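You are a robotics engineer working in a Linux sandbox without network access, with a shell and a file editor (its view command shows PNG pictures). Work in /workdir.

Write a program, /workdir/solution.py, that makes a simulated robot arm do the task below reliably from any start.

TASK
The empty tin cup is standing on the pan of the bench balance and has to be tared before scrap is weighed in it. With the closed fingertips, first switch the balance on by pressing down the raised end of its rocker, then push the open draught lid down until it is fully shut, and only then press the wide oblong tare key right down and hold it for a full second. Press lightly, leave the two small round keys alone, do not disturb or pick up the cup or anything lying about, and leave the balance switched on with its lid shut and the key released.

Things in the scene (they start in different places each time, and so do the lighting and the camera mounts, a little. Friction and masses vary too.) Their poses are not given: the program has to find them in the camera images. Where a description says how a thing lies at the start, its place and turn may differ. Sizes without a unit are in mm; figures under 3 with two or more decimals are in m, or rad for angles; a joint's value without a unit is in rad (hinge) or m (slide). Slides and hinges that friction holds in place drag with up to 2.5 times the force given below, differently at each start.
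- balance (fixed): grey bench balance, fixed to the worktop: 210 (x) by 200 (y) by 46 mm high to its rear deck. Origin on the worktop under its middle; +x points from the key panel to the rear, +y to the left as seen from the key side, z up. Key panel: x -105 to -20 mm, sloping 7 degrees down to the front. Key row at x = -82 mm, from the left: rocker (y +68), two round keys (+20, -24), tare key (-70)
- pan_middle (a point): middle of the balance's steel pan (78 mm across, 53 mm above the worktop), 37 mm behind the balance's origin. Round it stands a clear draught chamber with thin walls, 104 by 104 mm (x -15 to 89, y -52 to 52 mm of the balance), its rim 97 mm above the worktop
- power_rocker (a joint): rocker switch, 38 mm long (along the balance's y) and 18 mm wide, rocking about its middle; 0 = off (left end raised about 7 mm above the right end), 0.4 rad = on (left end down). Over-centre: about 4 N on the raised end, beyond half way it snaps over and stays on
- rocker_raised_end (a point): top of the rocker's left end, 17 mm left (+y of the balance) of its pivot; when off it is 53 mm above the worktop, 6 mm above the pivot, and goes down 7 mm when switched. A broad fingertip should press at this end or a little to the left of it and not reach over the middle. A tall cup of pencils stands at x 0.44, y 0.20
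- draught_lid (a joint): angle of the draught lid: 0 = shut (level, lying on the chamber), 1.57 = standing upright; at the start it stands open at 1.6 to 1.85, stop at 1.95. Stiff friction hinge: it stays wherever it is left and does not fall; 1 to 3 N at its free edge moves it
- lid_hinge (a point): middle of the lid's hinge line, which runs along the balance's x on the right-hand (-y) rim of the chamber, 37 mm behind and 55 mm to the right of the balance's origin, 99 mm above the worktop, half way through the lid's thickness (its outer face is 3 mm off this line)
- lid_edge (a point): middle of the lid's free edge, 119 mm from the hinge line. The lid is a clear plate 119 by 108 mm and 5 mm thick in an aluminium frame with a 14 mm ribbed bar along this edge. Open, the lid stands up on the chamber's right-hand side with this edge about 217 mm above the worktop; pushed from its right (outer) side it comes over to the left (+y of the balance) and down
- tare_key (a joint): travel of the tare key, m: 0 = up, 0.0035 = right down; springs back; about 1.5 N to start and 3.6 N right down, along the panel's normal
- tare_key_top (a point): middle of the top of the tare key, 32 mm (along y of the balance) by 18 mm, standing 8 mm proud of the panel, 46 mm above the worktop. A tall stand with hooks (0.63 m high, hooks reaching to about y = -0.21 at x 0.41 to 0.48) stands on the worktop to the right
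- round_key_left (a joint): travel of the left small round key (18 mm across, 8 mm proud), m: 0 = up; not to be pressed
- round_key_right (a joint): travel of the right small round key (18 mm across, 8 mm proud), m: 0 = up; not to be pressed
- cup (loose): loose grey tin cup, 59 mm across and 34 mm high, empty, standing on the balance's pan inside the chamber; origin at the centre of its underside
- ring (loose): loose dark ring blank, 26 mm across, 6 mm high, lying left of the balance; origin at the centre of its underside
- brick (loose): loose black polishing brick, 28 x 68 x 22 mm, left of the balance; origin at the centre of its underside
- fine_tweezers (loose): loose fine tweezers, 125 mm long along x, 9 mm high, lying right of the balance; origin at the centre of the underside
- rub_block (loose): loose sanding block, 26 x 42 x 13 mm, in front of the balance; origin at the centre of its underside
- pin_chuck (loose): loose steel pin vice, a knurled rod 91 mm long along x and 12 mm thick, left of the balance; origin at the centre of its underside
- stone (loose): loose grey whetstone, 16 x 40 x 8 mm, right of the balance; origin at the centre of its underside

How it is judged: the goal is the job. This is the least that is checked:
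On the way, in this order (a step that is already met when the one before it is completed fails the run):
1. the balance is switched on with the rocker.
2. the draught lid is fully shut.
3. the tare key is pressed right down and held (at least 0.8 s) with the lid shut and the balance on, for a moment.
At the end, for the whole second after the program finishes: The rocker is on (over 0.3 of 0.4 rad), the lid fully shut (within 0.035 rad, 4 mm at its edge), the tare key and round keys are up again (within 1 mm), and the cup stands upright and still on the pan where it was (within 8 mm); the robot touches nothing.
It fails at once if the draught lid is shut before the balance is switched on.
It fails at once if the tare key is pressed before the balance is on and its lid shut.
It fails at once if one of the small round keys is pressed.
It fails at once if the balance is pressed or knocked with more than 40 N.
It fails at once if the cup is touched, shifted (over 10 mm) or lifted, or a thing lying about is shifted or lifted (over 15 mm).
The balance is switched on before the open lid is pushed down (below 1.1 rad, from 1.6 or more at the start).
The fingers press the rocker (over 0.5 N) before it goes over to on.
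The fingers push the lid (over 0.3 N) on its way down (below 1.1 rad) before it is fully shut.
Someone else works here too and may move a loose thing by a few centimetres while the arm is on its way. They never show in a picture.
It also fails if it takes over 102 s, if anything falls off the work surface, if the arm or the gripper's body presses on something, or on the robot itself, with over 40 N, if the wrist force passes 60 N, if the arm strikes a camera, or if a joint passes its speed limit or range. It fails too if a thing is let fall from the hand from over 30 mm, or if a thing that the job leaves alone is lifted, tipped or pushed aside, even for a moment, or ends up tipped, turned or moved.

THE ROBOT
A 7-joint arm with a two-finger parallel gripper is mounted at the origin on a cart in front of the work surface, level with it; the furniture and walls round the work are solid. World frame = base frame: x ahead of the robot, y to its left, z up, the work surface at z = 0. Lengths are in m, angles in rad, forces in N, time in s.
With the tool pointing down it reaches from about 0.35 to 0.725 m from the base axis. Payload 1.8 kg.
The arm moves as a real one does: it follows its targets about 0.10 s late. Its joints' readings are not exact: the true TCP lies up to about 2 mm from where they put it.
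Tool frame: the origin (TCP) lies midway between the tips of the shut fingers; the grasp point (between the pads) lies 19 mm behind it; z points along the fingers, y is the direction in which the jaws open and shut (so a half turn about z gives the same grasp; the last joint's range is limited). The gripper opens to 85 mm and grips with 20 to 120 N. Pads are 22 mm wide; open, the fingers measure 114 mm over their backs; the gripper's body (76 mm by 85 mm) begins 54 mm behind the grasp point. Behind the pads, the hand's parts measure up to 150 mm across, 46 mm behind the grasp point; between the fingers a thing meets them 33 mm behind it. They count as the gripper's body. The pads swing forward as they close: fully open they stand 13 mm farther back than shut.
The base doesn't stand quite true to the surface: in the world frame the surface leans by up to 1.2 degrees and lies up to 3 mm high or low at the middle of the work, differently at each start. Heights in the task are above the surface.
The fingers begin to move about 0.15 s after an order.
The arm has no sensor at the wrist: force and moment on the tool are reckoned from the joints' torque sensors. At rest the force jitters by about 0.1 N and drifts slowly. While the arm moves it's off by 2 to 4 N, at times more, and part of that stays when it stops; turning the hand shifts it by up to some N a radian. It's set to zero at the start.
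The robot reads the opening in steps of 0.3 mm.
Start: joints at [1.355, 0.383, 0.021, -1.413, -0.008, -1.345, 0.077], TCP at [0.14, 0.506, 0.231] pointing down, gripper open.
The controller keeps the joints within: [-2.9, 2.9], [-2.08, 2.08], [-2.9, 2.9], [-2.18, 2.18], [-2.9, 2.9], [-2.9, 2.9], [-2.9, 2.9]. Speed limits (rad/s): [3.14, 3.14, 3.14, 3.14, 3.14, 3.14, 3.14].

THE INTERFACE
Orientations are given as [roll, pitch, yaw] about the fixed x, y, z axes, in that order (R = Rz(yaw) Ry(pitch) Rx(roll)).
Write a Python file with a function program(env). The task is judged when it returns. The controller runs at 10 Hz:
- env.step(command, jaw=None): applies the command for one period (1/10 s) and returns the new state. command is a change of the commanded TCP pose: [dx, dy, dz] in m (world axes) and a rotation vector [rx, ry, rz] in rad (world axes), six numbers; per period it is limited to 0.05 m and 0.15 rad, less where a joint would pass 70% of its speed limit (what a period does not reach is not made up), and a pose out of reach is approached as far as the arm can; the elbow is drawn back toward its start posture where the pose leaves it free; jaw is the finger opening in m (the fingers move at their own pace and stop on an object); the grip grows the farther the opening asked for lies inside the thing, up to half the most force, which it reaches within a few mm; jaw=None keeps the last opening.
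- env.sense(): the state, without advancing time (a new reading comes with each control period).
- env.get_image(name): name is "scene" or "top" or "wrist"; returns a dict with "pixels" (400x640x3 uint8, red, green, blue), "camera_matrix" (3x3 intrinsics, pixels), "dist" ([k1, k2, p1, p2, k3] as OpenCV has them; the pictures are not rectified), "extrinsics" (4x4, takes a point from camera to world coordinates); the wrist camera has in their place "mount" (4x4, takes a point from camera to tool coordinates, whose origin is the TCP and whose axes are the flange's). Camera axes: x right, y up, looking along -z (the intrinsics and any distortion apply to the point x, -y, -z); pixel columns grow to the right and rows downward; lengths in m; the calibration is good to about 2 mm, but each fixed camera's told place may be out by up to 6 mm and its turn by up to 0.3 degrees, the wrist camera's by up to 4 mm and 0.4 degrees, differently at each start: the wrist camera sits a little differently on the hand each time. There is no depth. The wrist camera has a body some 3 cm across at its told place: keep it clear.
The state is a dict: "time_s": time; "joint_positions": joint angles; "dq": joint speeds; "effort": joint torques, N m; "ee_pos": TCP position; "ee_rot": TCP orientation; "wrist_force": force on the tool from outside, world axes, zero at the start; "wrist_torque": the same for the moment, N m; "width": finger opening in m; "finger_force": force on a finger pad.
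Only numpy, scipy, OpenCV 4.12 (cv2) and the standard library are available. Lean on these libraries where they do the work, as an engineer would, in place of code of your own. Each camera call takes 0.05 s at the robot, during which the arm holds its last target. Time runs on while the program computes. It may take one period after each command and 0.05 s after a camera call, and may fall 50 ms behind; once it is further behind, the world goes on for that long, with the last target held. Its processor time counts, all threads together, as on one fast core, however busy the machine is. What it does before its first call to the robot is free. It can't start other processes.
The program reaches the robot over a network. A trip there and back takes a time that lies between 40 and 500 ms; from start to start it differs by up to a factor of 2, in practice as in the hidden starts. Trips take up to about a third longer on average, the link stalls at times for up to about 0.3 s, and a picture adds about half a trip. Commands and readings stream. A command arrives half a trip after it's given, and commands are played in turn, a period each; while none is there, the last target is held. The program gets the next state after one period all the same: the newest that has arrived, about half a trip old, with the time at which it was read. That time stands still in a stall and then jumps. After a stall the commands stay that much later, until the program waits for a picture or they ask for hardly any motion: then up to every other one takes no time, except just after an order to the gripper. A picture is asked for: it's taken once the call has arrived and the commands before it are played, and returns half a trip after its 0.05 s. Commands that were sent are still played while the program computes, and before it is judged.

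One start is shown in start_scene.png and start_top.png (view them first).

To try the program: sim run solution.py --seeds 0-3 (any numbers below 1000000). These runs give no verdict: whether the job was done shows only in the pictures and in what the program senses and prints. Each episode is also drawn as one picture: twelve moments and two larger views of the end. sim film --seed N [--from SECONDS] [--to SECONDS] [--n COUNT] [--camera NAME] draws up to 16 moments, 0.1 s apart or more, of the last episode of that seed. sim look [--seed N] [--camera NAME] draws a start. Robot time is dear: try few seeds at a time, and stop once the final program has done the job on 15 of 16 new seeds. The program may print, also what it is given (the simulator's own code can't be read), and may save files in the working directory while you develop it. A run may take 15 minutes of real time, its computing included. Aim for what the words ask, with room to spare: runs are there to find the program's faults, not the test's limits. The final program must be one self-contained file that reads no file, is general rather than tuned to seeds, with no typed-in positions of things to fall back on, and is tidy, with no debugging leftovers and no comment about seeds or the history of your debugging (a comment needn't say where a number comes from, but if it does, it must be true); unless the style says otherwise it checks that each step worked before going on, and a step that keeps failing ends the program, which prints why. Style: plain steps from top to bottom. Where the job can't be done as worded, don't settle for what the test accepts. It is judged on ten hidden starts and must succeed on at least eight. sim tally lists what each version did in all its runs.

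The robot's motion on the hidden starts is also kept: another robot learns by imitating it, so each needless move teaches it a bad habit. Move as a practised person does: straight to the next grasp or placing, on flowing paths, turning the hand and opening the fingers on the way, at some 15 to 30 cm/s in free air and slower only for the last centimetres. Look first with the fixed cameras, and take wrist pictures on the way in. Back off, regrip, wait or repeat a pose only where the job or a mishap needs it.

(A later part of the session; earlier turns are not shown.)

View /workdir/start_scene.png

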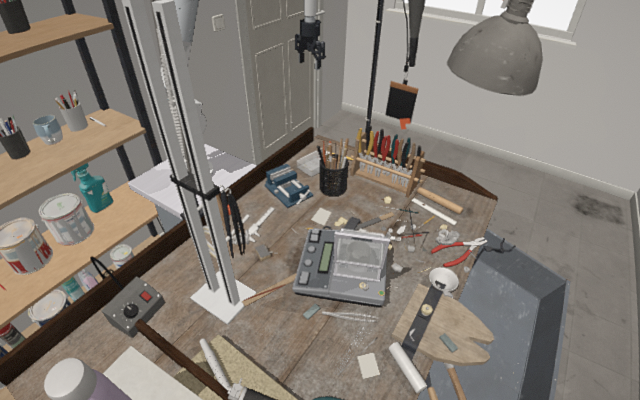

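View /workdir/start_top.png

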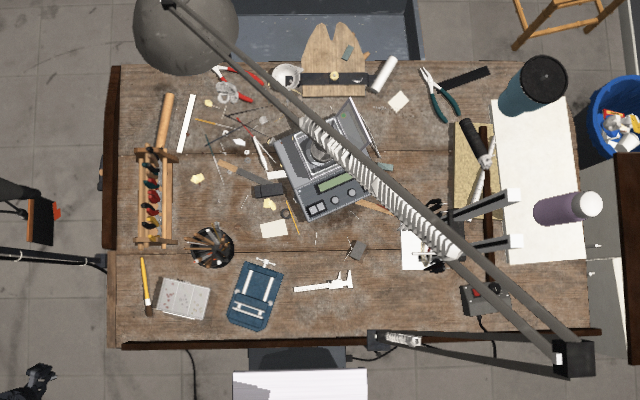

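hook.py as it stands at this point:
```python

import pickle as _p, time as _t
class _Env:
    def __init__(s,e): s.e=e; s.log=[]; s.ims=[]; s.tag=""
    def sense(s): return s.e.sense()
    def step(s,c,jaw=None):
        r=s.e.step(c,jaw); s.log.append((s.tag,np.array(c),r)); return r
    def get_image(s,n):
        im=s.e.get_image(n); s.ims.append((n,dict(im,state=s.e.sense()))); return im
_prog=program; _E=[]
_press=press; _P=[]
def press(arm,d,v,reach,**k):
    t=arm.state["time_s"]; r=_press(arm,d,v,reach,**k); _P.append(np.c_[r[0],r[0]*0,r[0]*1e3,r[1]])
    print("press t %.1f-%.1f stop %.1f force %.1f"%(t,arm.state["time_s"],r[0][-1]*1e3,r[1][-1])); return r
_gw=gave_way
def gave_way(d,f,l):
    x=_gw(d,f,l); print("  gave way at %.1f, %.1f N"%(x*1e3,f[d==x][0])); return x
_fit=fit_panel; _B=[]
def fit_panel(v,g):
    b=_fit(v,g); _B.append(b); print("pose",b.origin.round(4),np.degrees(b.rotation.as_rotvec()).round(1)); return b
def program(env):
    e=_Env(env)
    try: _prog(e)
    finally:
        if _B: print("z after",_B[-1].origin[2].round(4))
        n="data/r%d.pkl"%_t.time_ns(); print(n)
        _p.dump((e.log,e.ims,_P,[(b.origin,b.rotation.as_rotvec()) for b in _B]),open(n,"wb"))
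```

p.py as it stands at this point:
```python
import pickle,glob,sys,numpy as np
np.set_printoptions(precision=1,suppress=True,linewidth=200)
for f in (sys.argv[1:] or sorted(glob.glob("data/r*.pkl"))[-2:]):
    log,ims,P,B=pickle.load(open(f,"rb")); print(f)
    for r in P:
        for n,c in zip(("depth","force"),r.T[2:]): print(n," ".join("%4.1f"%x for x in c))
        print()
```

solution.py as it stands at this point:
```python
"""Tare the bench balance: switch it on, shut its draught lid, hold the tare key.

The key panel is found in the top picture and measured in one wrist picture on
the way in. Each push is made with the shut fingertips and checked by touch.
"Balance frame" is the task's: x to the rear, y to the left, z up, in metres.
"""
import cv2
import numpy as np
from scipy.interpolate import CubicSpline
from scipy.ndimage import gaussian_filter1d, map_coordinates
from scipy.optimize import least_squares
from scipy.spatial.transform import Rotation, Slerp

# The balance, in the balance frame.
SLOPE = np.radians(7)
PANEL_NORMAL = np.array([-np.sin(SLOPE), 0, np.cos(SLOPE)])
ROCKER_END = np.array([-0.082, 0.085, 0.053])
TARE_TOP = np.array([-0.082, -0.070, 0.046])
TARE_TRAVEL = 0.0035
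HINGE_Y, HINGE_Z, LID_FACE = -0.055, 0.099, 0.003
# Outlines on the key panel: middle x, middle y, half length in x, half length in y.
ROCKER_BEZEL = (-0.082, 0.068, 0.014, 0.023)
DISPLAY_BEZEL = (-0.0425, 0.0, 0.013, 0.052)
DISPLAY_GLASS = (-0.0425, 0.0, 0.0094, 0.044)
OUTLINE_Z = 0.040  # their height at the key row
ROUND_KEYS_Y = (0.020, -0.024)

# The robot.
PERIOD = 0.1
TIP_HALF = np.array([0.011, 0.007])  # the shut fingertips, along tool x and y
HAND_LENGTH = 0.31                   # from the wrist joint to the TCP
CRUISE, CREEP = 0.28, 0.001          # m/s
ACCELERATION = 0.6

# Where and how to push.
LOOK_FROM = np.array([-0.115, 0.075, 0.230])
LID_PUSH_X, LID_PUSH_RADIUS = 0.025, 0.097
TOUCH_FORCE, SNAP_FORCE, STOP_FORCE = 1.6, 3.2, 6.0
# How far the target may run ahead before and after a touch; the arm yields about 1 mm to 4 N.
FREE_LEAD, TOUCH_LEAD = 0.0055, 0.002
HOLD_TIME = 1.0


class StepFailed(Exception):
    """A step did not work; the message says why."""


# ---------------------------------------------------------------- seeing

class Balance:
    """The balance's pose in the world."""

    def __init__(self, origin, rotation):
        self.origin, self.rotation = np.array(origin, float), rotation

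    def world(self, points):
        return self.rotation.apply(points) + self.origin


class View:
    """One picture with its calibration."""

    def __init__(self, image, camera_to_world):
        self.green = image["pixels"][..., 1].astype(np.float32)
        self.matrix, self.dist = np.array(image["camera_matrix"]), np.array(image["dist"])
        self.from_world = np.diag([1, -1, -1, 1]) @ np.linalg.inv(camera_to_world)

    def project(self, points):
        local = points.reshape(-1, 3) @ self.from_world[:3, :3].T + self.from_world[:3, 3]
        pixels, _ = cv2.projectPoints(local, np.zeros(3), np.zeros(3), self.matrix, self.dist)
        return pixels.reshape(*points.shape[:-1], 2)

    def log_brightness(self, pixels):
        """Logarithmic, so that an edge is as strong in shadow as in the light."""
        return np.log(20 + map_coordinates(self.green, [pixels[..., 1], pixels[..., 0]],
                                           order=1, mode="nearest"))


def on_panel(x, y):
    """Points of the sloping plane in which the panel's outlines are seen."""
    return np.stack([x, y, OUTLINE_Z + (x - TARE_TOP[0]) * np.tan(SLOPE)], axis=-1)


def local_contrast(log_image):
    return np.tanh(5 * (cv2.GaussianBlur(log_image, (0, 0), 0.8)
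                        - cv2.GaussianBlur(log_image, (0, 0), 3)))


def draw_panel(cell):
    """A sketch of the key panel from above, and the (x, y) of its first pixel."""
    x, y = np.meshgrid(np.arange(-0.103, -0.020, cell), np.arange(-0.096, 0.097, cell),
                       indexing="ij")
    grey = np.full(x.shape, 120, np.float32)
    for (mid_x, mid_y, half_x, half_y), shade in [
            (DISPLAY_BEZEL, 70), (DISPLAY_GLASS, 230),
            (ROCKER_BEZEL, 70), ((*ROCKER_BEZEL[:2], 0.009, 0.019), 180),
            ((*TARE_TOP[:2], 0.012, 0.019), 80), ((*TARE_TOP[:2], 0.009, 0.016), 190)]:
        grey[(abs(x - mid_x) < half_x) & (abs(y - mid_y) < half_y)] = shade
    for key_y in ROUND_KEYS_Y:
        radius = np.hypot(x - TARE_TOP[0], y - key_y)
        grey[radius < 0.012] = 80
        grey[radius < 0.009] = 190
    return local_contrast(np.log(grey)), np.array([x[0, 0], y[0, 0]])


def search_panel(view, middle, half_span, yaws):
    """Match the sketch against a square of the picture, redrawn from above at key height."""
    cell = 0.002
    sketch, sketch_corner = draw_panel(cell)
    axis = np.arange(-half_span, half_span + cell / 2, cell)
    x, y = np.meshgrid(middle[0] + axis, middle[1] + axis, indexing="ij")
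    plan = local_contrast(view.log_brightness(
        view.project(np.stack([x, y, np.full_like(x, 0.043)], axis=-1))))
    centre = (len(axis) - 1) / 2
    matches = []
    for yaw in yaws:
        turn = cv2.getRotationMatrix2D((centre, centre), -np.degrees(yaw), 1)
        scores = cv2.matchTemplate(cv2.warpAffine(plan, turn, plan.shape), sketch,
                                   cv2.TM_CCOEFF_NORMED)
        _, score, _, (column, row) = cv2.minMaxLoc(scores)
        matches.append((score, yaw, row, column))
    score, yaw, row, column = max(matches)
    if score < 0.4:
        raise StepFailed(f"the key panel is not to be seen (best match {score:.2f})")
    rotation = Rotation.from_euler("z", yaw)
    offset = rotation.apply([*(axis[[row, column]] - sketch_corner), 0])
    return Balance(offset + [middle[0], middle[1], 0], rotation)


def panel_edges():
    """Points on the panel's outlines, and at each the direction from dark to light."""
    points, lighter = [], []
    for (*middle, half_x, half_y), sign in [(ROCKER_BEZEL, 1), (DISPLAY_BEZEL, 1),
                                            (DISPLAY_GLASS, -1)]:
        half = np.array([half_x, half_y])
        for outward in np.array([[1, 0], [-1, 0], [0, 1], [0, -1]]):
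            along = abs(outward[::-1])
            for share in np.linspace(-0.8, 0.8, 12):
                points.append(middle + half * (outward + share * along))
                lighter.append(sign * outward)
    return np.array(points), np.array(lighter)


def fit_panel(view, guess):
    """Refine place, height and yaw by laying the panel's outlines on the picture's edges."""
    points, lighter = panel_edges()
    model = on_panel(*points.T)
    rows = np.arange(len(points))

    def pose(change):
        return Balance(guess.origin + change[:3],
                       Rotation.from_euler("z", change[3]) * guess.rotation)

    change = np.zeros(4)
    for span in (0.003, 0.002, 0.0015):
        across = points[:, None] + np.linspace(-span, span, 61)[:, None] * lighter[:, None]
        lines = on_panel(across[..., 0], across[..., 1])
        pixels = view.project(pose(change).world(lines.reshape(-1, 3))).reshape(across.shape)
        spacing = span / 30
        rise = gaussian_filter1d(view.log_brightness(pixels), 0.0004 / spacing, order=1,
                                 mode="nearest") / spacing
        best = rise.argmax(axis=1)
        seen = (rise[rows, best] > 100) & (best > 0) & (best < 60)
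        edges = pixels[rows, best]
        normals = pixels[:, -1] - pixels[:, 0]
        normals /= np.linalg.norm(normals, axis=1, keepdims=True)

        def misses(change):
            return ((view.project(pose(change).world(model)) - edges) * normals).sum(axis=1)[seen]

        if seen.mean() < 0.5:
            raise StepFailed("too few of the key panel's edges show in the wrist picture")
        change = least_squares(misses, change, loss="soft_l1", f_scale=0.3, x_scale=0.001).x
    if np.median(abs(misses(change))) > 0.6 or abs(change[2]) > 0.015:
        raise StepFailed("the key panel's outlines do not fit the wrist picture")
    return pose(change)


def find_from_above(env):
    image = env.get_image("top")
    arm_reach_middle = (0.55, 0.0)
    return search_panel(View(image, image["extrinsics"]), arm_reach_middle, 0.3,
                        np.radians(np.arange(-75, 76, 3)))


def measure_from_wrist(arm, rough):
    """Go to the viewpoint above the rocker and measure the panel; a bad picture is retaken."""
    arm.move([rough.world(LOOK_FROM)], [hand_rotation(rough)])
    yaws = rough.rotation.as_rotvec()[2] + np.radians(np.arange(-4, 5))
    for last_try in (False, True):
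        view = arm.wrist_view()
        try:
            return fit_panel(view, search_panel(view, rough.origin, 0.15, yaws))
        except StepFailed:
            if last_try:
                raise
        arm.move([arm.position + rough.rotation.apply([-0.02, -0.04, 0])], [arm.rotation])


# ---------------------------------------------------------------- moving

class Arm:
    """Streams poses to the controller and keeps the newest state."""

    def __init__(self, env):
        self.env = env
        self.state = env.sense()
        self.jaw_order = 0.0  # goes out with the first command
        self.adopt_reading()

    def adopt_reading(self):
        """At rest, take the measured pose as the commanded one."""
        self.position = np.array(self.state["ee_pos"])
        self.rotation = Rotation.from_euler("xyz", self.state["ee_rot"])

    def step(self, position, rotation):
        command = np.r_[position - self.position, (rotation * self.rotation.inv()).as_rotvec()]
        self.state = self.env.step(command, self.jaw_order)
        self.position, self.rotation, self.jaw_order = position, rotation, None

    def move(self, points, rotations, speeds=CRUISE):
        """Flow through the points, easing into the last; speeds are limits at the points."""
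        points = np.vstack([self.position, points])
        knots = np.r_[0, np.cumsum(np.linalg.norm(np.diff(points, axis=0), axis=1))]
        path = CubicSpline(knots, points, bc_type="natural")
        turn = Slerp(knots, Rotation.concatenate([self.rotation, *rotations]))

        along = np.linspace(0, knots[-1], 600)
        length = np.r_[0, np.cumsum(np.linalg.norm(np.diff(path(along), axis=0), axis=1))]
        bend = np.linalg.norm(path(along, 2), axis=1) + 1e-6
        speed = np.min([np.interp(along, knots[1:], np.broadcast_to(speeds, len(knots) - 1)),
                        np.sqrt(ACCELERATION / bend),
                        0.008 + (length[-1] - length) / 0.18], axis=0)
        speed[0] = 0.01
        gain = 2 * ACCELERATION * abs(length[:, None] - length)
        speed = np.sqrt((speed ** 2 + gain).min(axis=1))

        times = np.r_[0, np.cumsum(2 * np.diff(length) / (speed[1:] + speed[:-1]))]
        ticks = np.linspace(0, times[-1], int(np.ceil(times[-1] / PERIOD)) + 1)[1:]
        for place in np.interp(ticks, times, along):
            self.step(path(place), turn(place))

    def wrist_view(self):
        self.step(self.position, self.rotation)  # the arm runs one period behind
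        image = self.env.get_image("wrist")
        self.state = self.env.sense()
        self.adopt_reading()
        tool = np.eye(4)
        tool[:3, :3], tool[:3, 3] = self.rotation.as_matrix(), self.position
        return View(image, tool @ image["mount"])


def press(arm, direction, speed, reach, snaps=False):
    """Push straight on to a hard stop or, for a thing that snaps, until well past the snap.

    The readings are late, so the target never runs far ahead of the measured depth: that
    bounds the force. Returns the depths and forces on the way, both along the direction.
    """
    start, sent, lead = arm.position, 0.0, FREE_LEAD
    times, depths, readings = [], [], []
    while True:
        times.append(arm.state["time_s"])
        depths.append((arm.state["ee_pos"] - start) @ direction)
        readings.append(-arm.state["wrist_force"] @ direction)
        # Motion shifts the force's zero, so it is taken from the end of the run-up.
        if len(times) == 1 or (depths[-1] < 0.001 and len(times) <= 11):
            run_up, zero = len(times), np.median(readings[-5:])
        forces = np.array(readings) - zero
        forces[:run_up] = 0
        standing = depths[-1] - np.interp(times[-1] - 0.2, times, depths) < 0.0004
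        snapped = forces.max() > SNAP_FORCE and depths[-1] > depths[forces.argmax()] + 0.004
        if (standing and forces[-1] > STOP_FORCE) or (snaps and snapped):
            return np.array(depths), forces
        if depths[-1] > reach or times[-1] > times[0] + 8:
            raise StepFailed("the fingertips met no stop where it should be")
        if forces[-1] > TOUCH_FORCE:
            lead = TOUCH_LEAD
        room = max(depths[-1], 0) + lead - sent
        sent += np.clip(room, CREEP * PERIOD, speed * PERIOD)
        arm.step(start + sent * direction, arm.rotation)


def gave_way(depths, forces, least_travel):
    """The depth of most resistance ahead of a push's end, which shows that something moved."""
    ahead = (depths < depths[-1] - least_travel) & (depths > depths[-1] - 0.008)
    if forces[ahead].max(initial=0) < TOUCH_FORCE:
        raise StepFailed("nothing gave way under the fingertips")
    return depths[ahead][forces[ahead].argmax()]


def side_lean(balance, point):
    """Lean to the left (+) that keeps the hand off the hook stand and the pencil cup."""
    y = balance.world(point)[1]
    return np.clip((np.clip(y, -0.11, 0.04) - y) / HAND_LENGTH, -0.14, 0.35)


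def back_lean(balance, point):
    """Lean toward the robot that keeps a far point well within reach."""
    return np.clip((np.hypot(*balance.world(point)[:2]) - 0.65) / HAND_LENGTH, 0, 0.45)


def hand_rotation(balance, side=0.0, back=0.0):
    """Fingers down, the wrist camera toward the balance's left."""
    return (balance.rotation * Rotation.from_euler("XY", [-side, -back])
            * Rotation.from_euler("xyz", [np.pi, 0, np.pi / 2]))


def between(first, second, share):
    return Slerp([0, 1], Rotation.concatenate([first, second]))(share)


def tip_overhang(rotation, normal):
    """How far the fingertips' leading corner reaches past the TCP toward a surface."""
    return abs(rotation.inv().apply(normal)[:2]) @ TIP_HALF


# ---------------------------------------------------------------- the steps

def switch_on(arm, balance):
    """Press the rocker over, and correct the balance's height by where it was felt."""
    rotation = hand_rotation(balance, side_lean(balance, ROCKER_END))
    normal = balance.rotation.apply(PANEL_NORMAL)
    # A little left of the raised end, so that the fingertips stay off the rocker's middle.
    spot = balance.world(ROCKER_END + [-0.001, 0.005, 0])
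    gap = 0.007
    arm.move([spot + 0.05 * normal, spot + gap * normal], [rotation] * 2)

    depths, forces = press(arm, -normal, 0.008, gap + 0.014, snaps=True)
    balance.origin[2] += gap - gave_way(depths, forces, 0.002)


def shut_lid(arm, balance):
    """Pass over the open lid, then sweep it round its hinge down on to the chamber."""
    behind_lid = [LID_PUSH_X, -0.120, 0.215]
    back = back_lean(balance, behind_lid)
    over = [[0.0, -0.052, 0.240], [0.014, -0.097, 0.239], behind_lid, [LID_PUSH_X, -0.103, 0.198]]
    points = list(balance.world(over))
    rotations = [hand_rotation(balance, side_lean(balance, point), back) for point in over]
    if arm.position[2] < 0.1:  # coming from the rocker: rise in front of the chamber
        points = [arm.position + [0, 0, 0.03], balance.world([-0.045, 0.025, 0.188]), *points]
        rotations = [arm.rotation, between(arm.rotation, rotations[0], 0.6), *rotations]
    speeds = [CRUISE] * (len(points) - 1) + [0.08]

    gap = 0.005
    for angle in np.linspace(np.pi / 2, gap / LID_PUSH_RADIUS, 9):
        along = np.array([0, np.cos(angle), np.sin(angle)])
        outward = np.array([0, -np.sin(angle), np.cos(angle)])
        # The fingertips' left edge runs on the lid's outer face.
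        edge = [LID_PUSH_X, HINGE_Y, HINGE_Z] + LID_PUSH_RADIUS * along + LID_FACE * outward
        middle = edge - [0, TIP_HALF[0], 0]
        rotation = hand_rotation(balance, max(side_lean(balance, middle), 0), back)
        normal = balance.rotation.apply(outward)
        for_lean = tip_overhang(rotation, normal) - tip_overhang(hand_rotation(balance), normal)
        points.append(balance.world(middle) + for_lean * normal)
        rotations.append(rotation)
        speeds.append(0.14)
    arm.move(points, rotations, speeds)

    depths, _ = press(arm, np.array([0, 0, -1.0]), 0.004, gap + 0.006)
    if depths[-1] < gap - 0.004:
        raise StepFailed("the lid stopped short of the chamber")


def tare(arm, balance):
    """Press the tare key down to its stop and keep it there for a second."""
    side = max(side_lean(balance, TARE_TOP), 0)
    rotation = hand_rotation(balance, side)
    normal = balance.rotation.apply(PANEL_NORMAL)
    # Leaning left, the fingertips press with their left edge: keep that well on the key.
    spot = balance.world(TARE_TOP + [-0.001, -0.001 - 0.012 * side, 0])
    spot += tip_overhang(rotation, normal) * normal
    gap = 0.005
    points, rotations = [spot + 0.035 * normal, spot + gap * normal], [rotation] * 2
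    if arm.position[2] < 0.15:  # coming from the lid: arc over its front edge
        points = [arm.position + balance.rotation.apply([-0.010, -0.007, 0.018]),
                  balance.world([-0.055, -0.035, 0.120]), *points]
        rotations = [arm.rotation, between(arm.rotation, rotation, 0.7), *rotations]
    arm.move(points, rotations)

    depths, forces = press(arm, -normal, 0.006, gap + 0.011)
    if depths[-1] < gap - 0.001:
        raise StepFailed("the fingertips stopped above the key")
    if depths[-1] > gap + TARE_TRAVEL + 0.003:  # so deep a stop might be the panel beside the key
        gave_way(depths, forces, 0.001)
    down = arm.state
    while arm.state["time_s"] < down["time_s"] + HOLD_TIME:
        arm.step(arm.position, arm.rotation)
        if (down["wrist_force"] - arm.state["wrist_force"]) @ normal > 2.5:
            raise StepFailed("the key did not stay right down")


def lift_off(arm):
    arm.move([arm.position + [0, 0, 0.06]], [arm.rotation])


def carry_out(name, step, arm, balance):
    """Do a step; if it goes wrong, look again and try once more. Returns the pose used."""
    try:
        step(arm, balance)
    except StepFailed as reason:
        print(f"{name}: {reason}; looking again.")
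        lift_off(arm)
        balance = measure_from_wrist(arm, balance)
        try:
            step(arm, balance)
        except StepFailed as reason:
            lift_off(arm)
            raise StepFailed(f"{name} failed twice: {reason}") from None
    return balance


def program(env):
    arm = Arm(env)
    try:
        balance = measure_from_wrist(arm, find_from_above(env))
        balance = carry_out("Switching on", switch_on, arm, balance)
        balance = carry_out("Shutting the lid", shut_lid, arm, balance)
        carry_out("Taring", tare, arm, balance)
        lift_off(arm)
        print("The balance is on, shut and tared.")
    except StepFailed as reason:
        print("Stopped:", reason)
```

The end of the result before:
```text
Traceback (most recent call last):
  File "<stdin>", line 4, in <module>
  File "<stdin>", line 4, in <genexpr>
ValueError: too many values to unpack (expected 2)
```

```bash
cd /workdir; python3 - <<'E'
s=open('solution.py').read()
def rep(a,b):
    global s
    assert s.count(a)==1,a
    s=s.replace(a,b)
a=s.index('def press(arm'); b=s.index('def side_lean')
s=s[:a]+'''class Feel:
    """What the fingertips feel along a straight push.

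    The force's zero wanders by some newtons as the arm moves, so a force is judged by its
    rise over the readings of the last few millimetres.
    """

    def __init__(self):
        self.times, self.depths, self.forces, self.rises = (np.empty(0) for _ in range(4))

    def add(self, time, depth, force):
        self.times, self.depths = np.r_[self.times, time], np.r_[self.depths, depth]
        self.forces = np.r_[self.forces, force]
        behind = np.interp(depth - np.linspace(0.0012, 0.004, 7),
                           np.maximum.accumulate(self.depths), self.forces)
        still_braking = depth < 0.001 and len(self.times) <= 11
        self.rises = np.r_[self.rises, 0 if still_braking else force - np.median(behind)]

    def at_stop(self):
        moved = self.depths[-1] - np.interp(self.times[-1] - 0.2, self.times, self.depths)
        return moved < 0.0004 and self.rises[-1] > STOP_FORCE

    def rises_before(self, travel):
        """The rises felt at least this far before the present depth; the others as zero."""
        return np.where(self.depths < self.depths[-1] - travel, self.rises, 0)

    def snap_depth(self):
        """Where something resisted and then let go, if the push is now well past that."""
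        peak = self.rises_before(0.002).argmax()
        let_go = self.forces[peak] - self.forces[peak:].min()
        past = self.depths[-1] - self.depths[peak] > (0.003 if self.at_stop() else 0.004)
        return self.depths[peak] if past and min(self.rises[peak], let_go) > SNAP_FORCE else None


def press(arm, direction, speed, reach, snaps=False):
    """Push straight on to a hard stop or, for a thing that snaps, until well past the snap.

    The readings are late, so the target is kept close ahead of the measured depth: that
    keeps the force low.
    """
    start, sent, feel = arm.position, 0.0, Feel()
    while True:
        depth = (arm.state["ee_pos"] - start) @ direction
        feel.add(arm.state["time_s"], depth, -arm.state["wrist_force"] @ direction)
        if feel.at_stop() or (snaps and feel.snap_depth() is not None):
            return feel
        if depth > reach or feel.times[-1] > feel.times[0] + 8:
            raise StepFailed("the fingertips met no stop where it should be")
        lead = TOUCH_LEAD if feel.rises.max() > TOUCH_FORCE else FREE_LEAD
        sent += np.clip(max(depth, 0) + lead - sent, CREEP * PERIOD, speed * PERIOD)
        arm.step(start + sent * direction, arm.rotation)


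'''+s[b:]
rep("= 1.6, 3.2, 6.0","= 1.6, 2.2, 6.3")
rep('''    depths, forces = press(arm, -normal, 0.008, gap + 0.014, snaps=True)
    balance.origin[2] += gap - gave_way(depths, forces, 0.002)
''','''    snap_depth = press(arm, -normal, 0.008, gap + 0.014, snaps=True).snap_depth()
    if snap_depth is None:
        raise StepFailed("the rocker was not felt to snap over")
    balance.origin[2] += gap - snap_depth
''')
rep('''    depths, _ = press(arm, np.array([0, 0, -1.0]), 0.004, gap + 0.006)
    if depths[-1] < gap - 0.004:''','''    feel = press(arm, np.array([0, 0, -1.0]), 0.004, gap + 0.006)
    if feel.depths[-1] < gap - 0.004:''')
rep('''    gap = 0.005
    points, rot''','''    gap = 0.006
    points, rot''')
rep('''    depths, forces = press(arm, -normal, 0.006, gap + 0.011)
    if depths[-1] < gap - 0.001:
        raise StepFailed("the fingertips stopped above the key")
    if depths[-1] > gap + TARE_TRAVEL + 0.003:  # so deep a stop might be the panel beside the key
        gave_way(depths, forces, 0.001)
''','''    feel = press(arm, -normal, 0.006, gap + 0.011)
    at_key_depth = abs(feel.depths[-1] - gap - TARE_TRAVEL) < 0.003
    if not at_key_depth and feel.rises_before(0.001).max() < TOUCH_FORCE:
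        raise StepFailed("the fingertips stopped without feeling the key go down")
''')
open('solution.py','w').write(s)
h=open('hook.py').read()
a=h.index('_press='); b=h.index('_fit=')
h=h[:a]+'''_press=press; _P=[]
def press(arm,d,v,reach,**k):
    f=_press(arm,d,v,reach,**k); _P.append(np.c_[f.times,f.rises,f.depths*1e3,f.forces-f.forces[8]])
    print("press t %.1f-%.1f stop %.1f rise %.1f"%(f.times[0],f.times[-1],f.depths[-1]*1e3,f.rises[-1]),"snap",f.snap_depth()); return f
'''+h[b:]
open('hook.py','w').write(h)
E
cat > replay.py <<'E'
import pickle,glob,numpy as np,solution as S
for f in sorted(glob.glob("data/r*.pkl")):
    log,ims,P,B=pickle.load(open(f,"rb")); out=[]
    for k,r in enumerate(P):
        fe=S.Feel(); touch=end=None
        for i,(d,F) in enumerate(r[:,2:4]):
            fe.add(i*.1,d/1e3,F)
            if touch is None and fe.rises.max()>S.TOUCH_FORCE: touch=d
            if end is None and (fe.at_stop() or (fe.snap_depth() is not None)): end="%s@%.1f"%("stop" if fe.at_stop() else "snap",d)
        pk=fe.rises_before(.002).argmax()
        out.append("touch %s %s /%.1f"%(touch and round(touch,1),end,d)+(" pk %.1f rise %.1f drop %.1f"%(fe.depths[pk]*1e3,fe.rises[pk],fe.forces[pk]-fe.forces[pk:].min()) if k==0 else ""))
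    print(f[-10:-4]," | ".join(out))
E
python3 replay.py
```

```text
581515 touch 8.6 snap@13.6 /13.6 pk 9.1 rise 4.2 drop 4.1 | touch 6.3 stop@6.4 /6.4 | touch 7.2 stop@10.3 /10.4
271544 touch 7.8 snap@12.5 /12.5 pk 8.3 rise 4.3 drop 4.7 | touch 5.4 None /5.5 | touch 8.6 stop@10.9 /11.0
186612 touch 13.2 snap@18.0 /20.1 pk 13.3 rise 4.2 drop 4.8 | touch 2.9 stop@3.0 /3.0 | touch 5.5 None /7.8
582181 touch 9.4 snap@14.2 /15.6 pk 9.6 rise 4.3 drop 4.5 | touch 5.4 stop@5.6 /5.6 | touch 7.8 None /9.5
259029 touch 12.7 snap@17.9 /18.9 pk 13.8 rise 3.6 drop 4.4 | touch 2.5 None /2.6 | touch 5.2 None /7.6
382588 touch 9.4 snap@13.6 /14.8 pk 9.6 rise 4.5 drop 5.1 | touch 3.1 stop@3.2 /3.2 | touch 8.4 None /8.6 | touch 7.2 None /10.5
711107 touch 7.5 snap@11.6 /11.6 pk 7.5 rise 4.2 drop 6.2 | touch 4.9 stop@5.1 /5.1 | touch 6.0 None /9.1
482455 touch 7.0 snap@11.4 /11.4 pk 7.3 rise 4.8 drop 5.1 | touch 2.7 stop@2.9 /2.9 | touch 7.3 None /10.6
058603 touch 10.2 snap@14.6 /14.6 pk 10.4 rise 4.5 drop 5.0 | touch 2.1 None /2.2 | touch 4.8 stop@7.7 /7.7
304889 touch 7.9 snap@12.7 /12.7 pk 8.7 rise 4.4 drop 4.0 | touch 4.5 stop@4.7 /4.7 | touch 8.4 stop@10.6 /10.6
982525 touch 9.0 None /13.4 pk 9.7 rise 3.6 drop 4.5 | touch 6.2 stop@6.4 /6.4 | touch 8.1 None /8.2 | touch 7.7 None /9.7
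184998 touch 10.7 snap@15.4 /15.4 pk 11.4 rise 3.5 drop 5.5 | touch 2.8 None /3.0 | touch 2.4 None /5.3
```

```bash
cd /workdir; cat solution.py hook.py > dev.py; sim run dev.py --seeds 109,11 | grep -v drawn; python3 p.py
```

```text
seed 109: ran (22.22 s, 0.17 s of it while the program computed)
  peaks (forces smoothed over 0.04 s; joint_speed as a share of its limit): {'wrist_N': 13.3, 'joint_speed': 0.27}
  printed:
    pose [ 0.63   -0.0454  0.0066] [0. 0. 2.]
    press t 6.0-8.7 stop 15.1 rise -3.8 snap 0.010817845390382209
    press t 12.4-14.4 stop 3.5 rise 6.5 snap None
    press t 16.0-18.5 stop 6.9 rise 6.8 snap None
    The balance is on, shut and tared.
    z after 0.0028
    data/r1799218970999200273.pkl
seed 11: ran (21.37 s, 0.3 s of it while the program computed)
  peaks (forces smoothed over 0.04 s; joint_speed as a share of its limit): {'wrist_N': 12.42, 'joint_speed': 0.28}
  printed:
    pose [ 0.64   -0.1161 -0.0016] [ 0.   0.  -4.1]
    press t 5.8-7.6 stop 11.3 rise -2.6 snap 0.007168797271927236
    press t 11.3-13.3 stop 3.7 rise 7.1 snap None
    press t 14.9-17.8 stop 9.2 rise 6.6 snap None
    The balance is on, shut and tared.
    z after -0.0018
    data/r1799218973654249624.pkl
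2 run
data/r1799218970999200273.pkl
depth -29.3 -15.9 -9.1 -5.1 -2.8 -1.2 -0.3  0.5  1.6  2.3  2.7  3.9  4.6  5.2  5.7  6.5  7.4  8.1  8.7  8.7 10.3 10.6 10.8 11.4 12.8 14.0 14.6 15.1
force  1.0 -0.8 -1.5 -0.4 -1.2 -0.8 -0.3  0.2  0.0  0.1  0.4  0.6  0.7  1.2  1.4  1.7  1.2  1.9  2.0  2.0  1.9  3.4  5.6  5.4  3.8  1.8  0.9  0.3

depth -48.9 -37.1 -26.0 -13.6 -6.0 -3.0 -1.2 -0.3  0.1  0.5  0.8  1.2  1.6  2.0  2.4  2.7  3.2  3.3  3.4  3.4  3.5
force  1.5  1.2  1.3 -0.1  0.1  1.1  0.6  0.0  0.0 -0.3 -0.0  0.7  1.4  1.2  1.3  1.3  1.1  2.5  3.5  4.6  6.7

depth -36.3 -25.1 -12.9 -8.3 -3.7 -1.9 -0.6 -0.2  0.6  1.3  2.0  2.5  3.0  3.5  4.0  4.8  5.4  6.0  6.6  6.8  6.8  6.8  6.8  6.8  6.8  6.9
force  0.8 -1.0 -2.0 -1.2 -0.3 -0.2 -0.1 -0.2  0.0  0.5  0.3  0.3  1.3  1.8  2.2  2.7  3.3  3.5  3.7  6.0  6.6  6.8  7.2  7.6  8.1  9.2

data/r1799218973654249624.pkl
depth -12.0 -7.6 -4.7 -2.1 -0.9 -0.3  0.8  1.7  2.3  3.4  4.2  4.9  5.6  6.4  6.6  7.2  8.2 10.1 11.3
force -1.2 -1.3 -0.5 -0.6 -0.3 -0.2 -0.2 -0.3  0.0 -0.6 -1.0 -1.1 -1.2  0.5  2.6  3.4  2.3 -0.2 -0.9

depth -16.0 -10.7 -3.9 -1.5 -0.9 -0.1  0.5  0.9  1.3  1.6  1.9  2.3  2.6  3.0  3.4  3.5  3.5  3.6  3.7  3.7  3.7
force -0.3  0.1 -0.8 -0.8 -0.4  0.2 -0.3  0.1  0.0  0.3  0.1  0.1  0.4  0.1 -0.5  1.1  2.2  3.7  5.3  5.3  7.2

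depth -20.7 -10.8 -5.7 -3.7 -1.3 -0.4  0.1  0.8  1.4  2.0  2.6  3.1  3.8  4.5  5.0  5.4  5.8  6.6  7.1  7.8  8.3  8.8  9.1  9.1  9.1  9.2  9.2  9.2  9.2  9.2
force  0.0 -0.9 -0.4  0.0 -0.0  0.3  0.0 -0.1  0.0  0.3  0.2  0.1 -0.3 -0.5 -0.4  0.7  0.8  1.1  1.5  1.7  2.3  2.4  5.1  6.2  6.4  6.4  6.2  6.4  7.0  7.7
```

```bash
cd /workdir; sim run solution.py --seeds 200-207 | grep -v -e drawn -e printed: | paste - - - | sed 's/(forces.*limit)//'
```

```text
seed 200: ran (20.82 s, 0.33 s of it while the program computed)	  peaks : {'wrist_N': 11.15, 'joint_speed': 0.29}	    The balance is on, shut and tared.
seed 201: ran (21.29 s, 0.32 s of it while the program computed)	  peaks : {'wrist_N': 13.38, 'joint_speed': 0.34}	    The balance is on, shut and tared.
seed 202: ran (21.87 s, 0.28 s of it while the program computed)	  peaks : {'wrist_N': 13.07, 'joint_speed': 0.32}	    The balance is on, shut and tared.
seed 203: ran (21.92 s, 0.34 s of it while the program computed)	  peaks : {'wrist_N': 13.8, 'joint_speed': 0.25}	    The balance is on, shut and tared.
seed 204: ran (21.66 s, 0.09 s of it while the program computed)	  peaks : {'wrist_N': 13.53, 'joint_speed': 0.28}	    The balance is on, shut and tared.
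seed 205: ran (21.83 s, 0.24 s of it while the program computed)	  peaks : {'wrist_N': 15.58, 'joint_speed': 0.35}	    The balance is on, shut and tared.
seed 206: ran (20.71 s, 0.3 s of it while the program computed)	  peaks : {'wrist_N': 12.97, 'joint_speed': 0.32}	    The balance is on, shut and tared.
seed 207: ran (21.25 s, 0.26 s of it while the program computed)	  peaks : {'wrist_N': 12.44, 'joint_speed': 0.25}	    The balance is on, shut and tared.
8 run
```

```bash
cd /workdir; sim run solution.py --seeds 208-215 | grep -v -e drawn -e printed: | paste - - - | sed 's/(forces.*limit)//'
for s in $(seq 200 215); do sim film --seed $s --from 12.3 --to 12.4 --n 1 --camera wrist; done > films.txt; python3 - <<'E'
import cv2,numpy as np,glob
t=[cv2.imread(l.split()[-1]) for l in open("/workdir/films.txt")]
def c(i):
    h,w=i.shape[:2]; return cv2.resize(cv2.convertScaleAbs(i[int(.2*h):int(.75*h),:int(.3*w)],alpha=1.5),(500,450),interpolation=cv2.INTER_CUBIC)
cv2.imwrite("/workdir/o.png",np.vstack([np.hstack([c(x) for x in t[i:i+4]]) for i in range(0,16,4)]))
t=[cv2.imread(glob.glob(f"/workdir/pics/film_*_{s}.png")[0])[675:,:600] for s in range(200,216)]
cv2.imwrite("/workdir/w.png",cv2.resize(np.vstack([np.hstack(t[i:i+4]) for i in range(0,16,4)]),None,fx=.8,fy=.8,interpolation=cv2.INTER_AREA))
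E
sim tally | tail -4
```

View /workdir/o.png

View /workdir/w.png

```text
seed 208: ran (23.05 s, 0.55 s of it while the program computed)	  peaks : {'wrist_N': 12.52, 'joint_speed': 0.35}	    The balance is on, shut and tared.
seed 209: ran (21.79 s, 0.34 s of it while the program computed)	  peaks : {'wrist_N': 13.82, 'joint_speed': 0.28}	    The balance is on, shut and tared.
seed 210: ran (21.61 s, 0.38 s of it while the program computed)	  peaks : {'wrist_N': 15.49, 'joint_speed': 0.27}	    The balance is on, shut and tared.
seed 211: ran (21.29 s, 0.13 s of it while the program computed)	  peaks : {'wrist_N': 12.0, 'joint_speed': 0.46}	    The balance is on, shut and tared.
seed 212: ran (20.74 s, 0.12 s of it while the program computed)	  peaks : {'wrist_N': 12.03, 'joint_speed': 0.25}	    The balance is on, shut and tared.
seed 213: ran (23.35 s, 0.17 s of it while the program computed)	  peaks : {'wrist_N': 15.12, 'joint_speed': 0.28}	    The balance is on, shut and tared.
seed 214: ran (23.06 s, 0.3 s of it while the program computed)	  peaks : {'wrist_N': 13.67, 'joint_speed': 0.37}	    The balance is on, shut and tared.
seed 215: ran (22.63 s, 0.2 s of it while the program computed)	  peaks : {'wrist_N': 14.89, 'joint_speed': 0.29}	    The balance is on, shut and tared.
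8 run		
version 9, solution.py: 16 runs, on seeds 100-115; peak wrist force 16 N, highest fall 0 mm, largest shift of a thing to be left alone 2 mm
version 10, dev.py: 1 runs, on seeds 109; peak wrist force 14 N, highest fall 0 mm, largest shift of a thing to be left alone 1 mm
version 11, dev.py: 2 runs, on seeds 11,109; peak wrist force 13 N, highest fall 0 mm, largest shift of a thing to be left alone 1 mm
version 12, solution.py as it stands: 16 runs, on seeds 200-215; peak wrist force 16 N, highest fall 0 mm, largest shift of a thing to be left alone 2 mm
```

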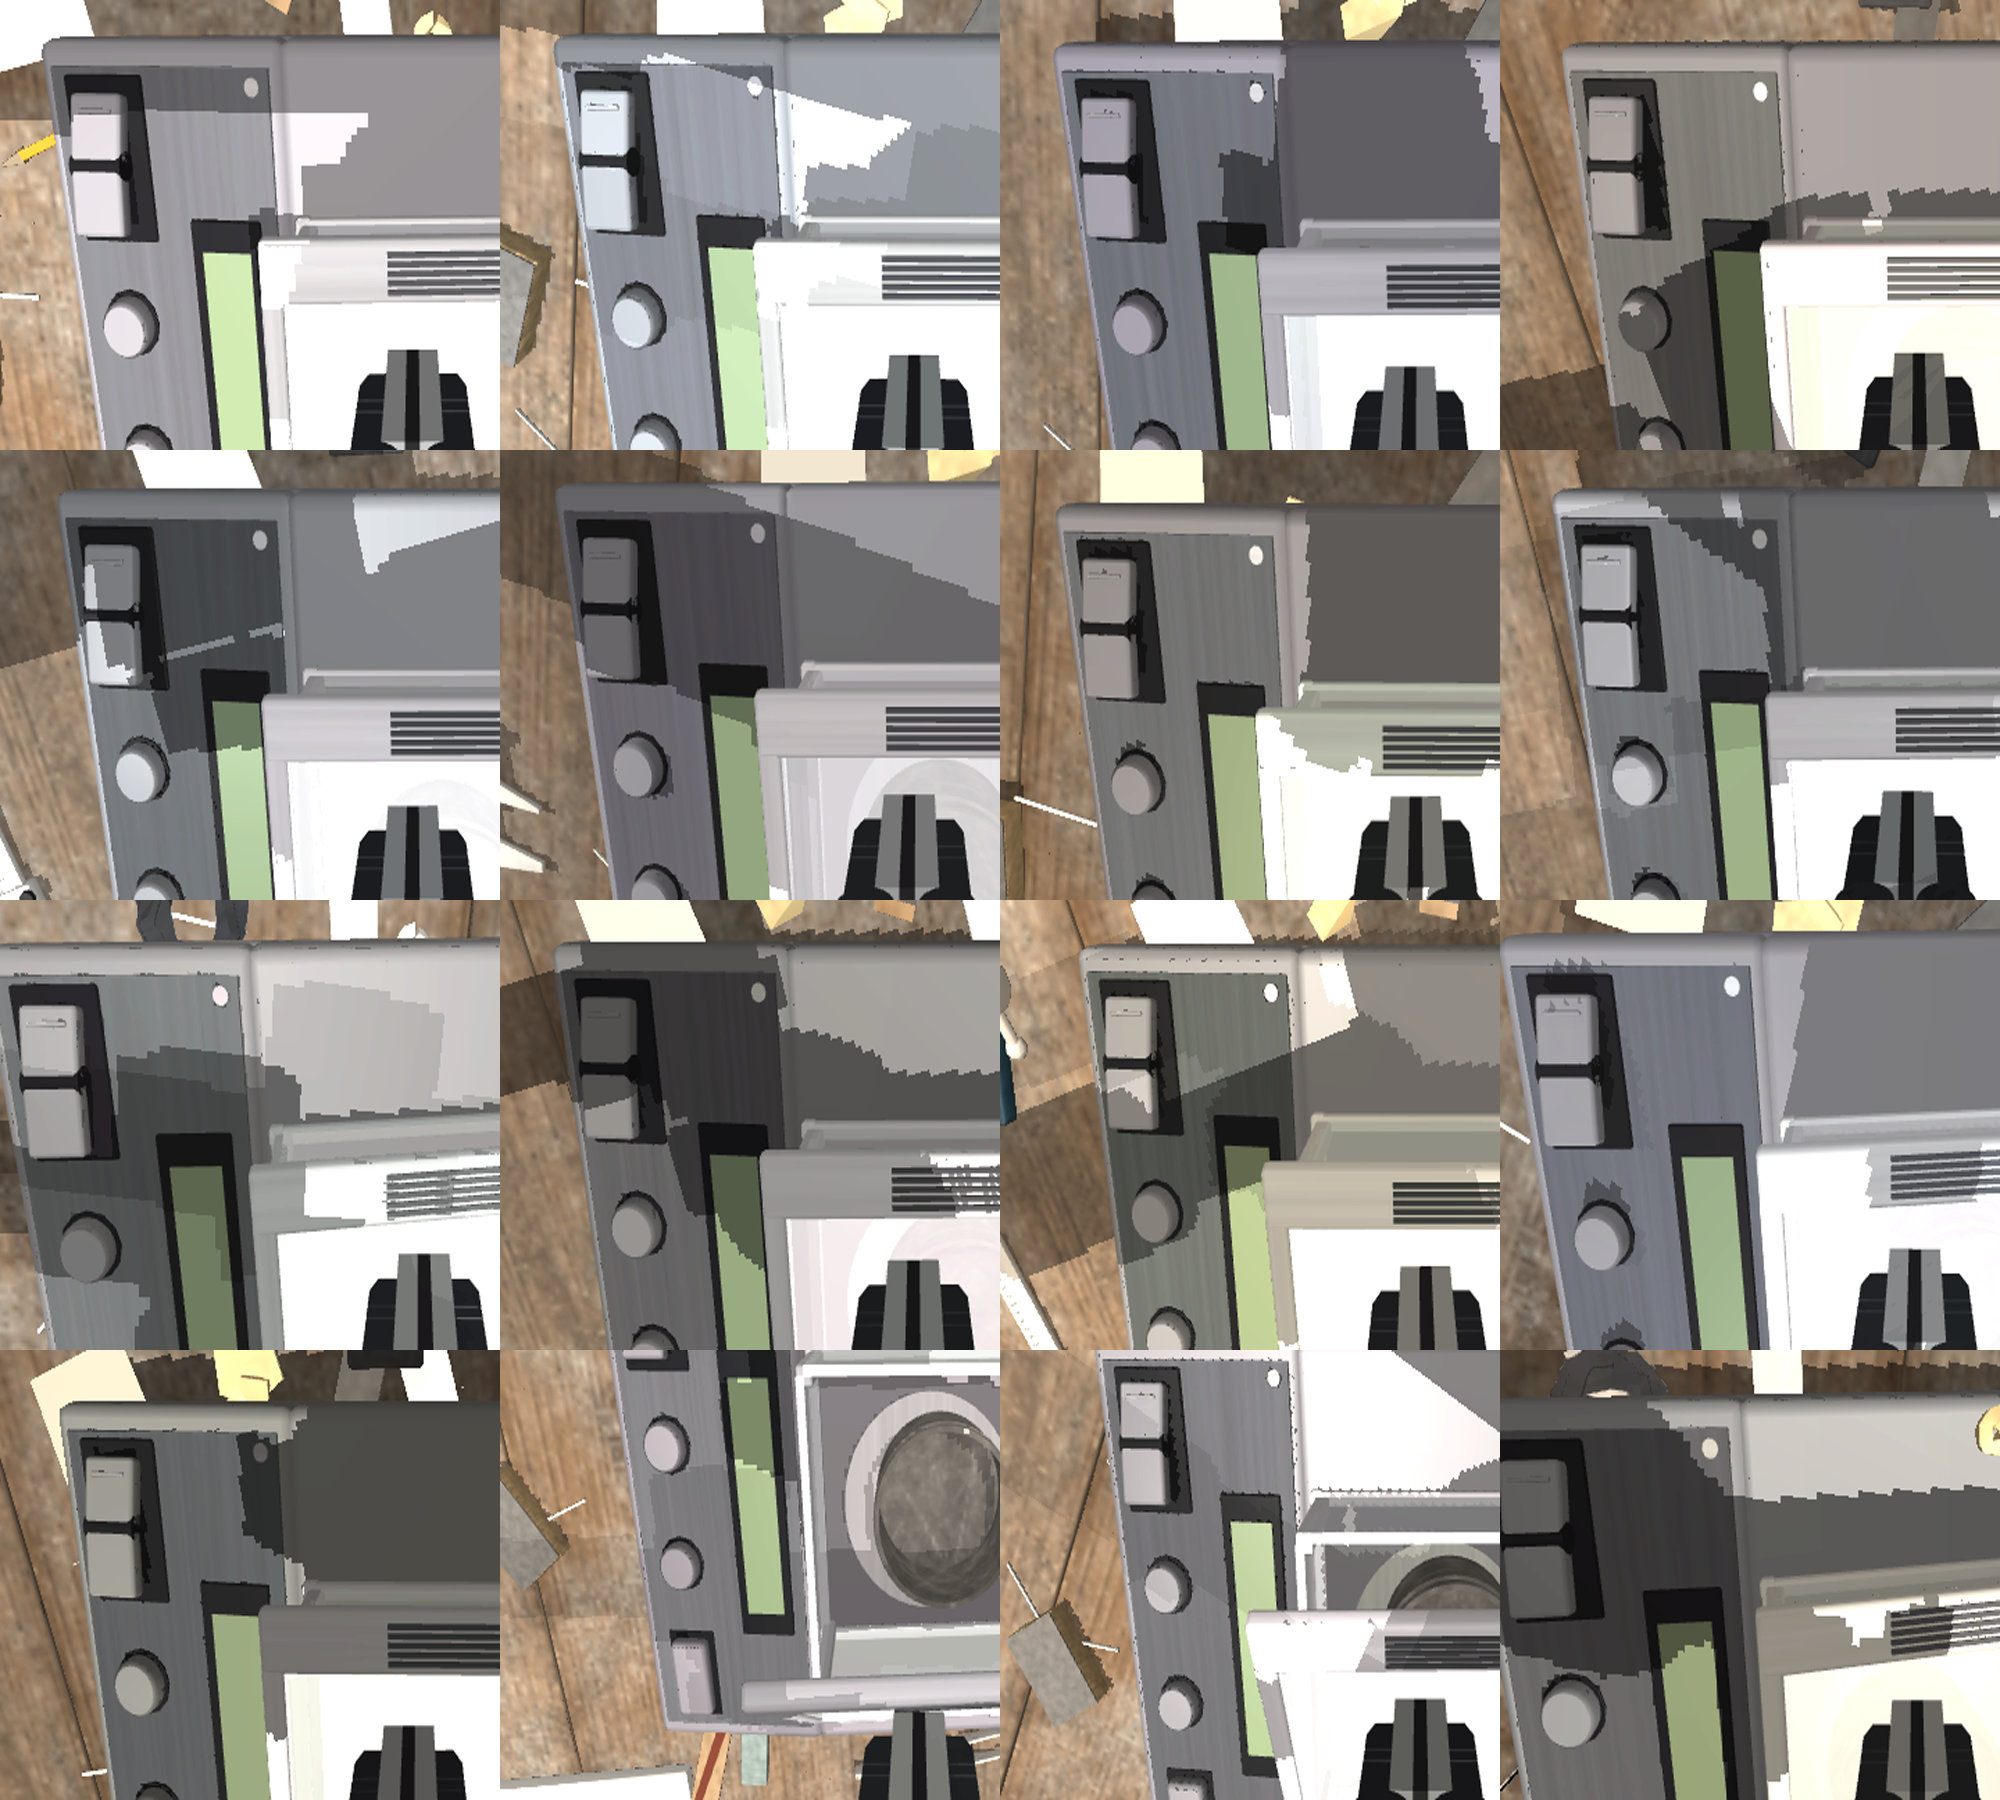

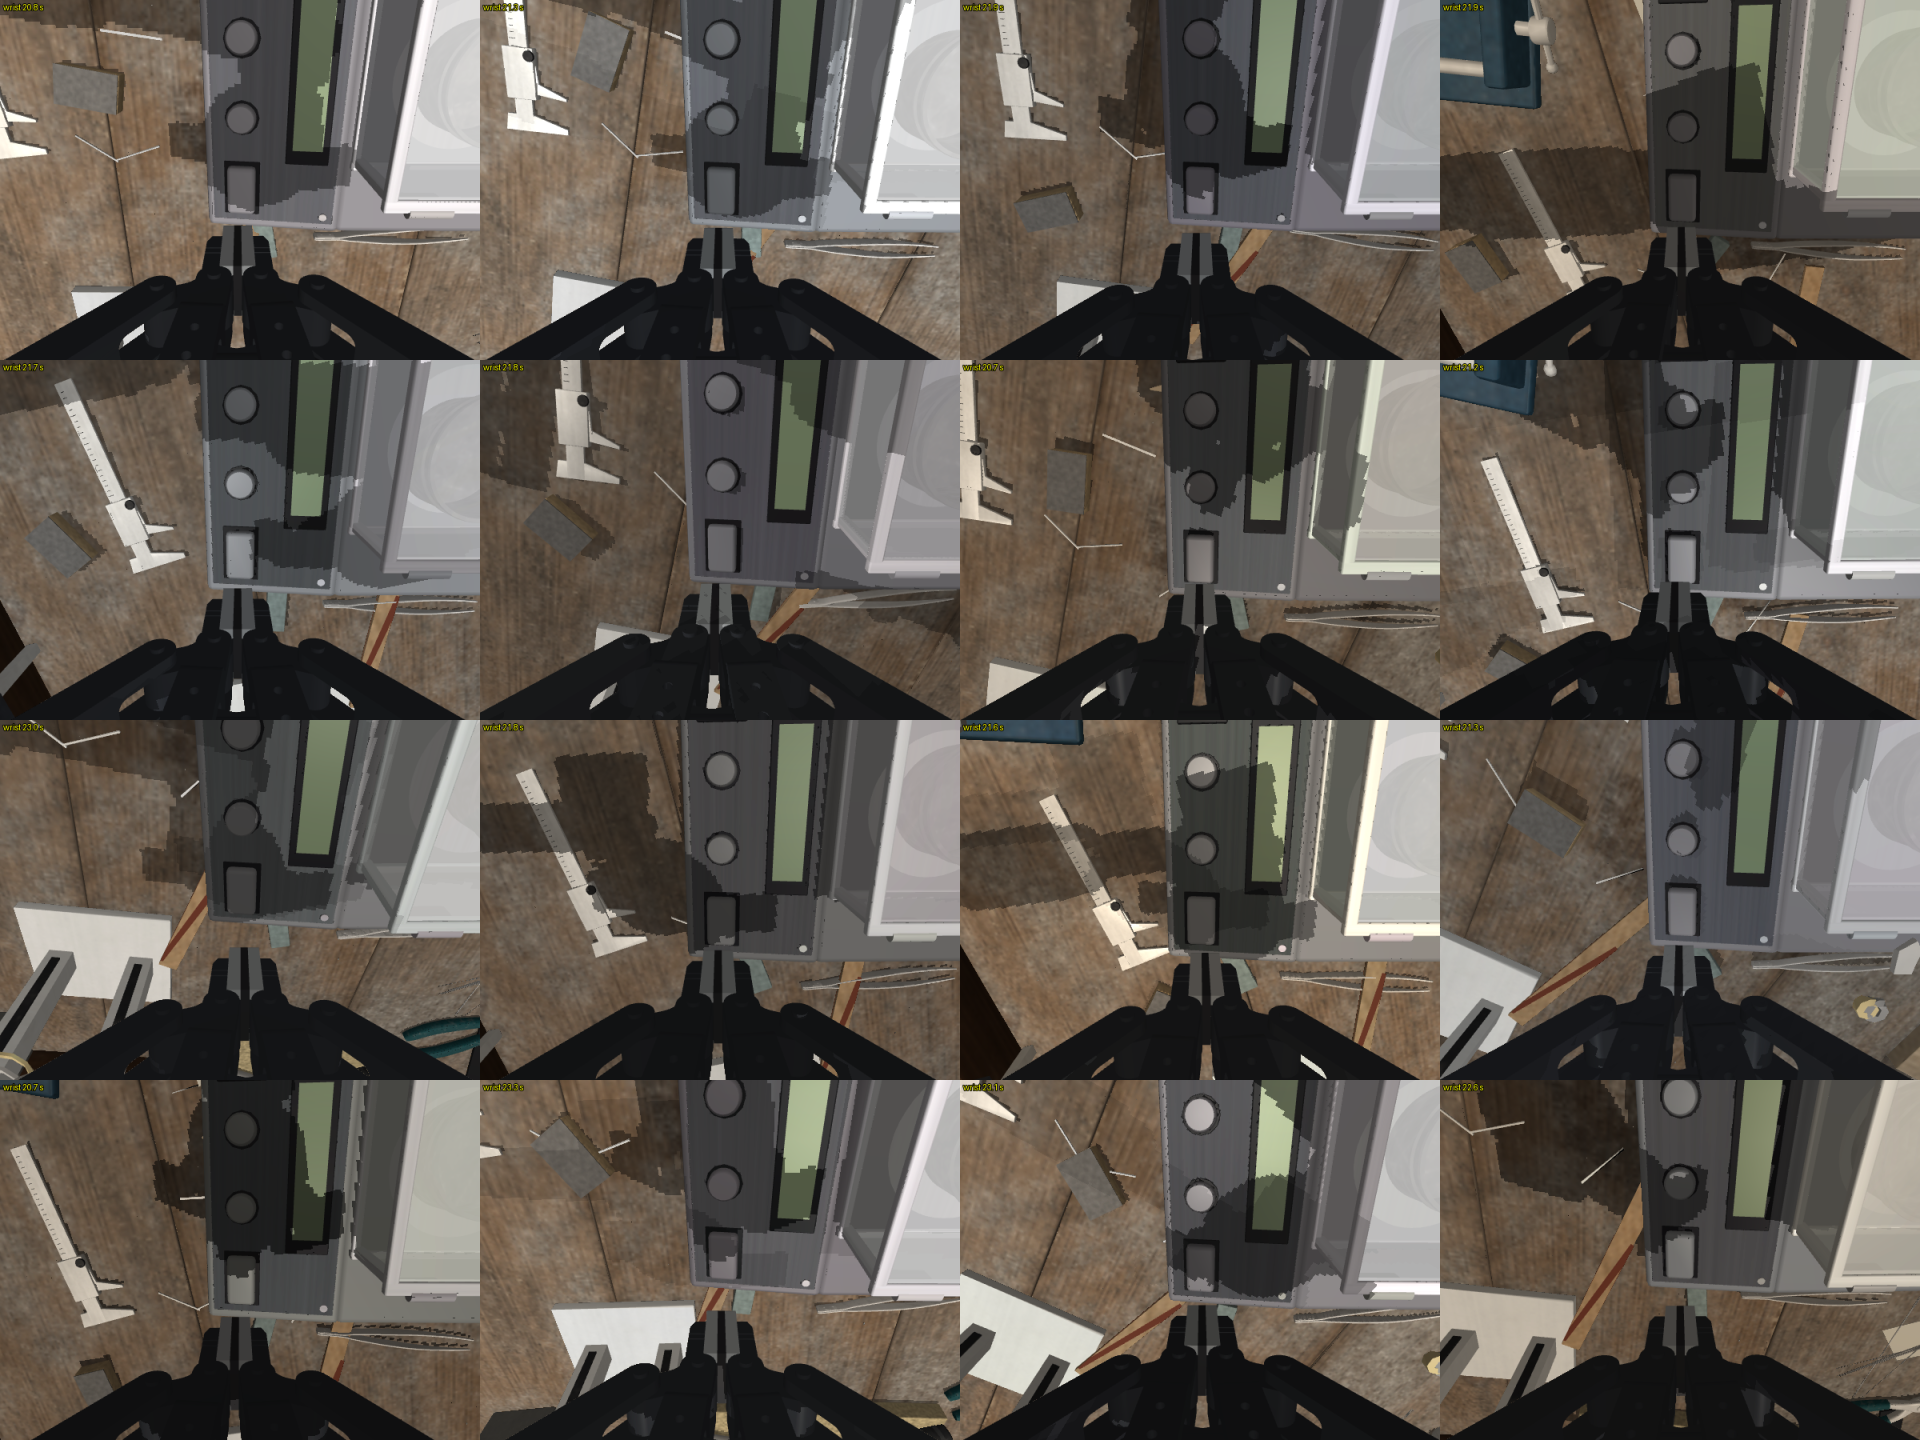

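```bash
cd /workdir; f=$(sim film --seed 213 --from 14 --to 14.1 --n 1 --camera wrist | awk '{print $2}'); python3 -c "
import cv2;i=cv2.imread('$f');cv2.imwrite('/tmp/o.png',cv2.resize(cv2.convertScaleAbs(i[90:337,:360],alpha=1.5),(500,450)))"
mkdir -p scratch; mv data dev.py devf.py ex.py fault.py grab.py hook.py lib.py coarse.py p.py q.py res.py replay.py t.py v.py o.png w.png films.txt scratch/; rm -rf __pycache__; grep -n -i -E "seed|debug|pickle|open\(" solution.py; awk 'length>100' solution.py; ls
```

View /tmp/o.png

```text
pics
scratch
solution.py
start_scene.png
start_top.png
```

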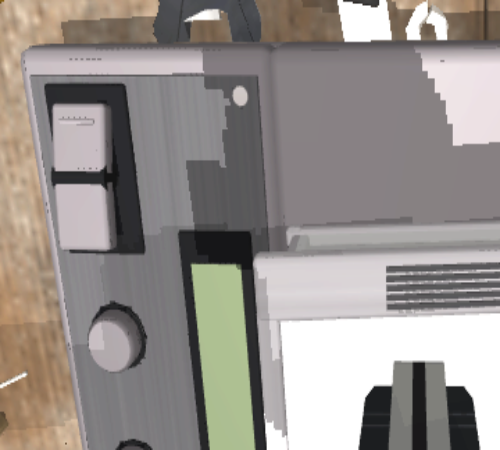

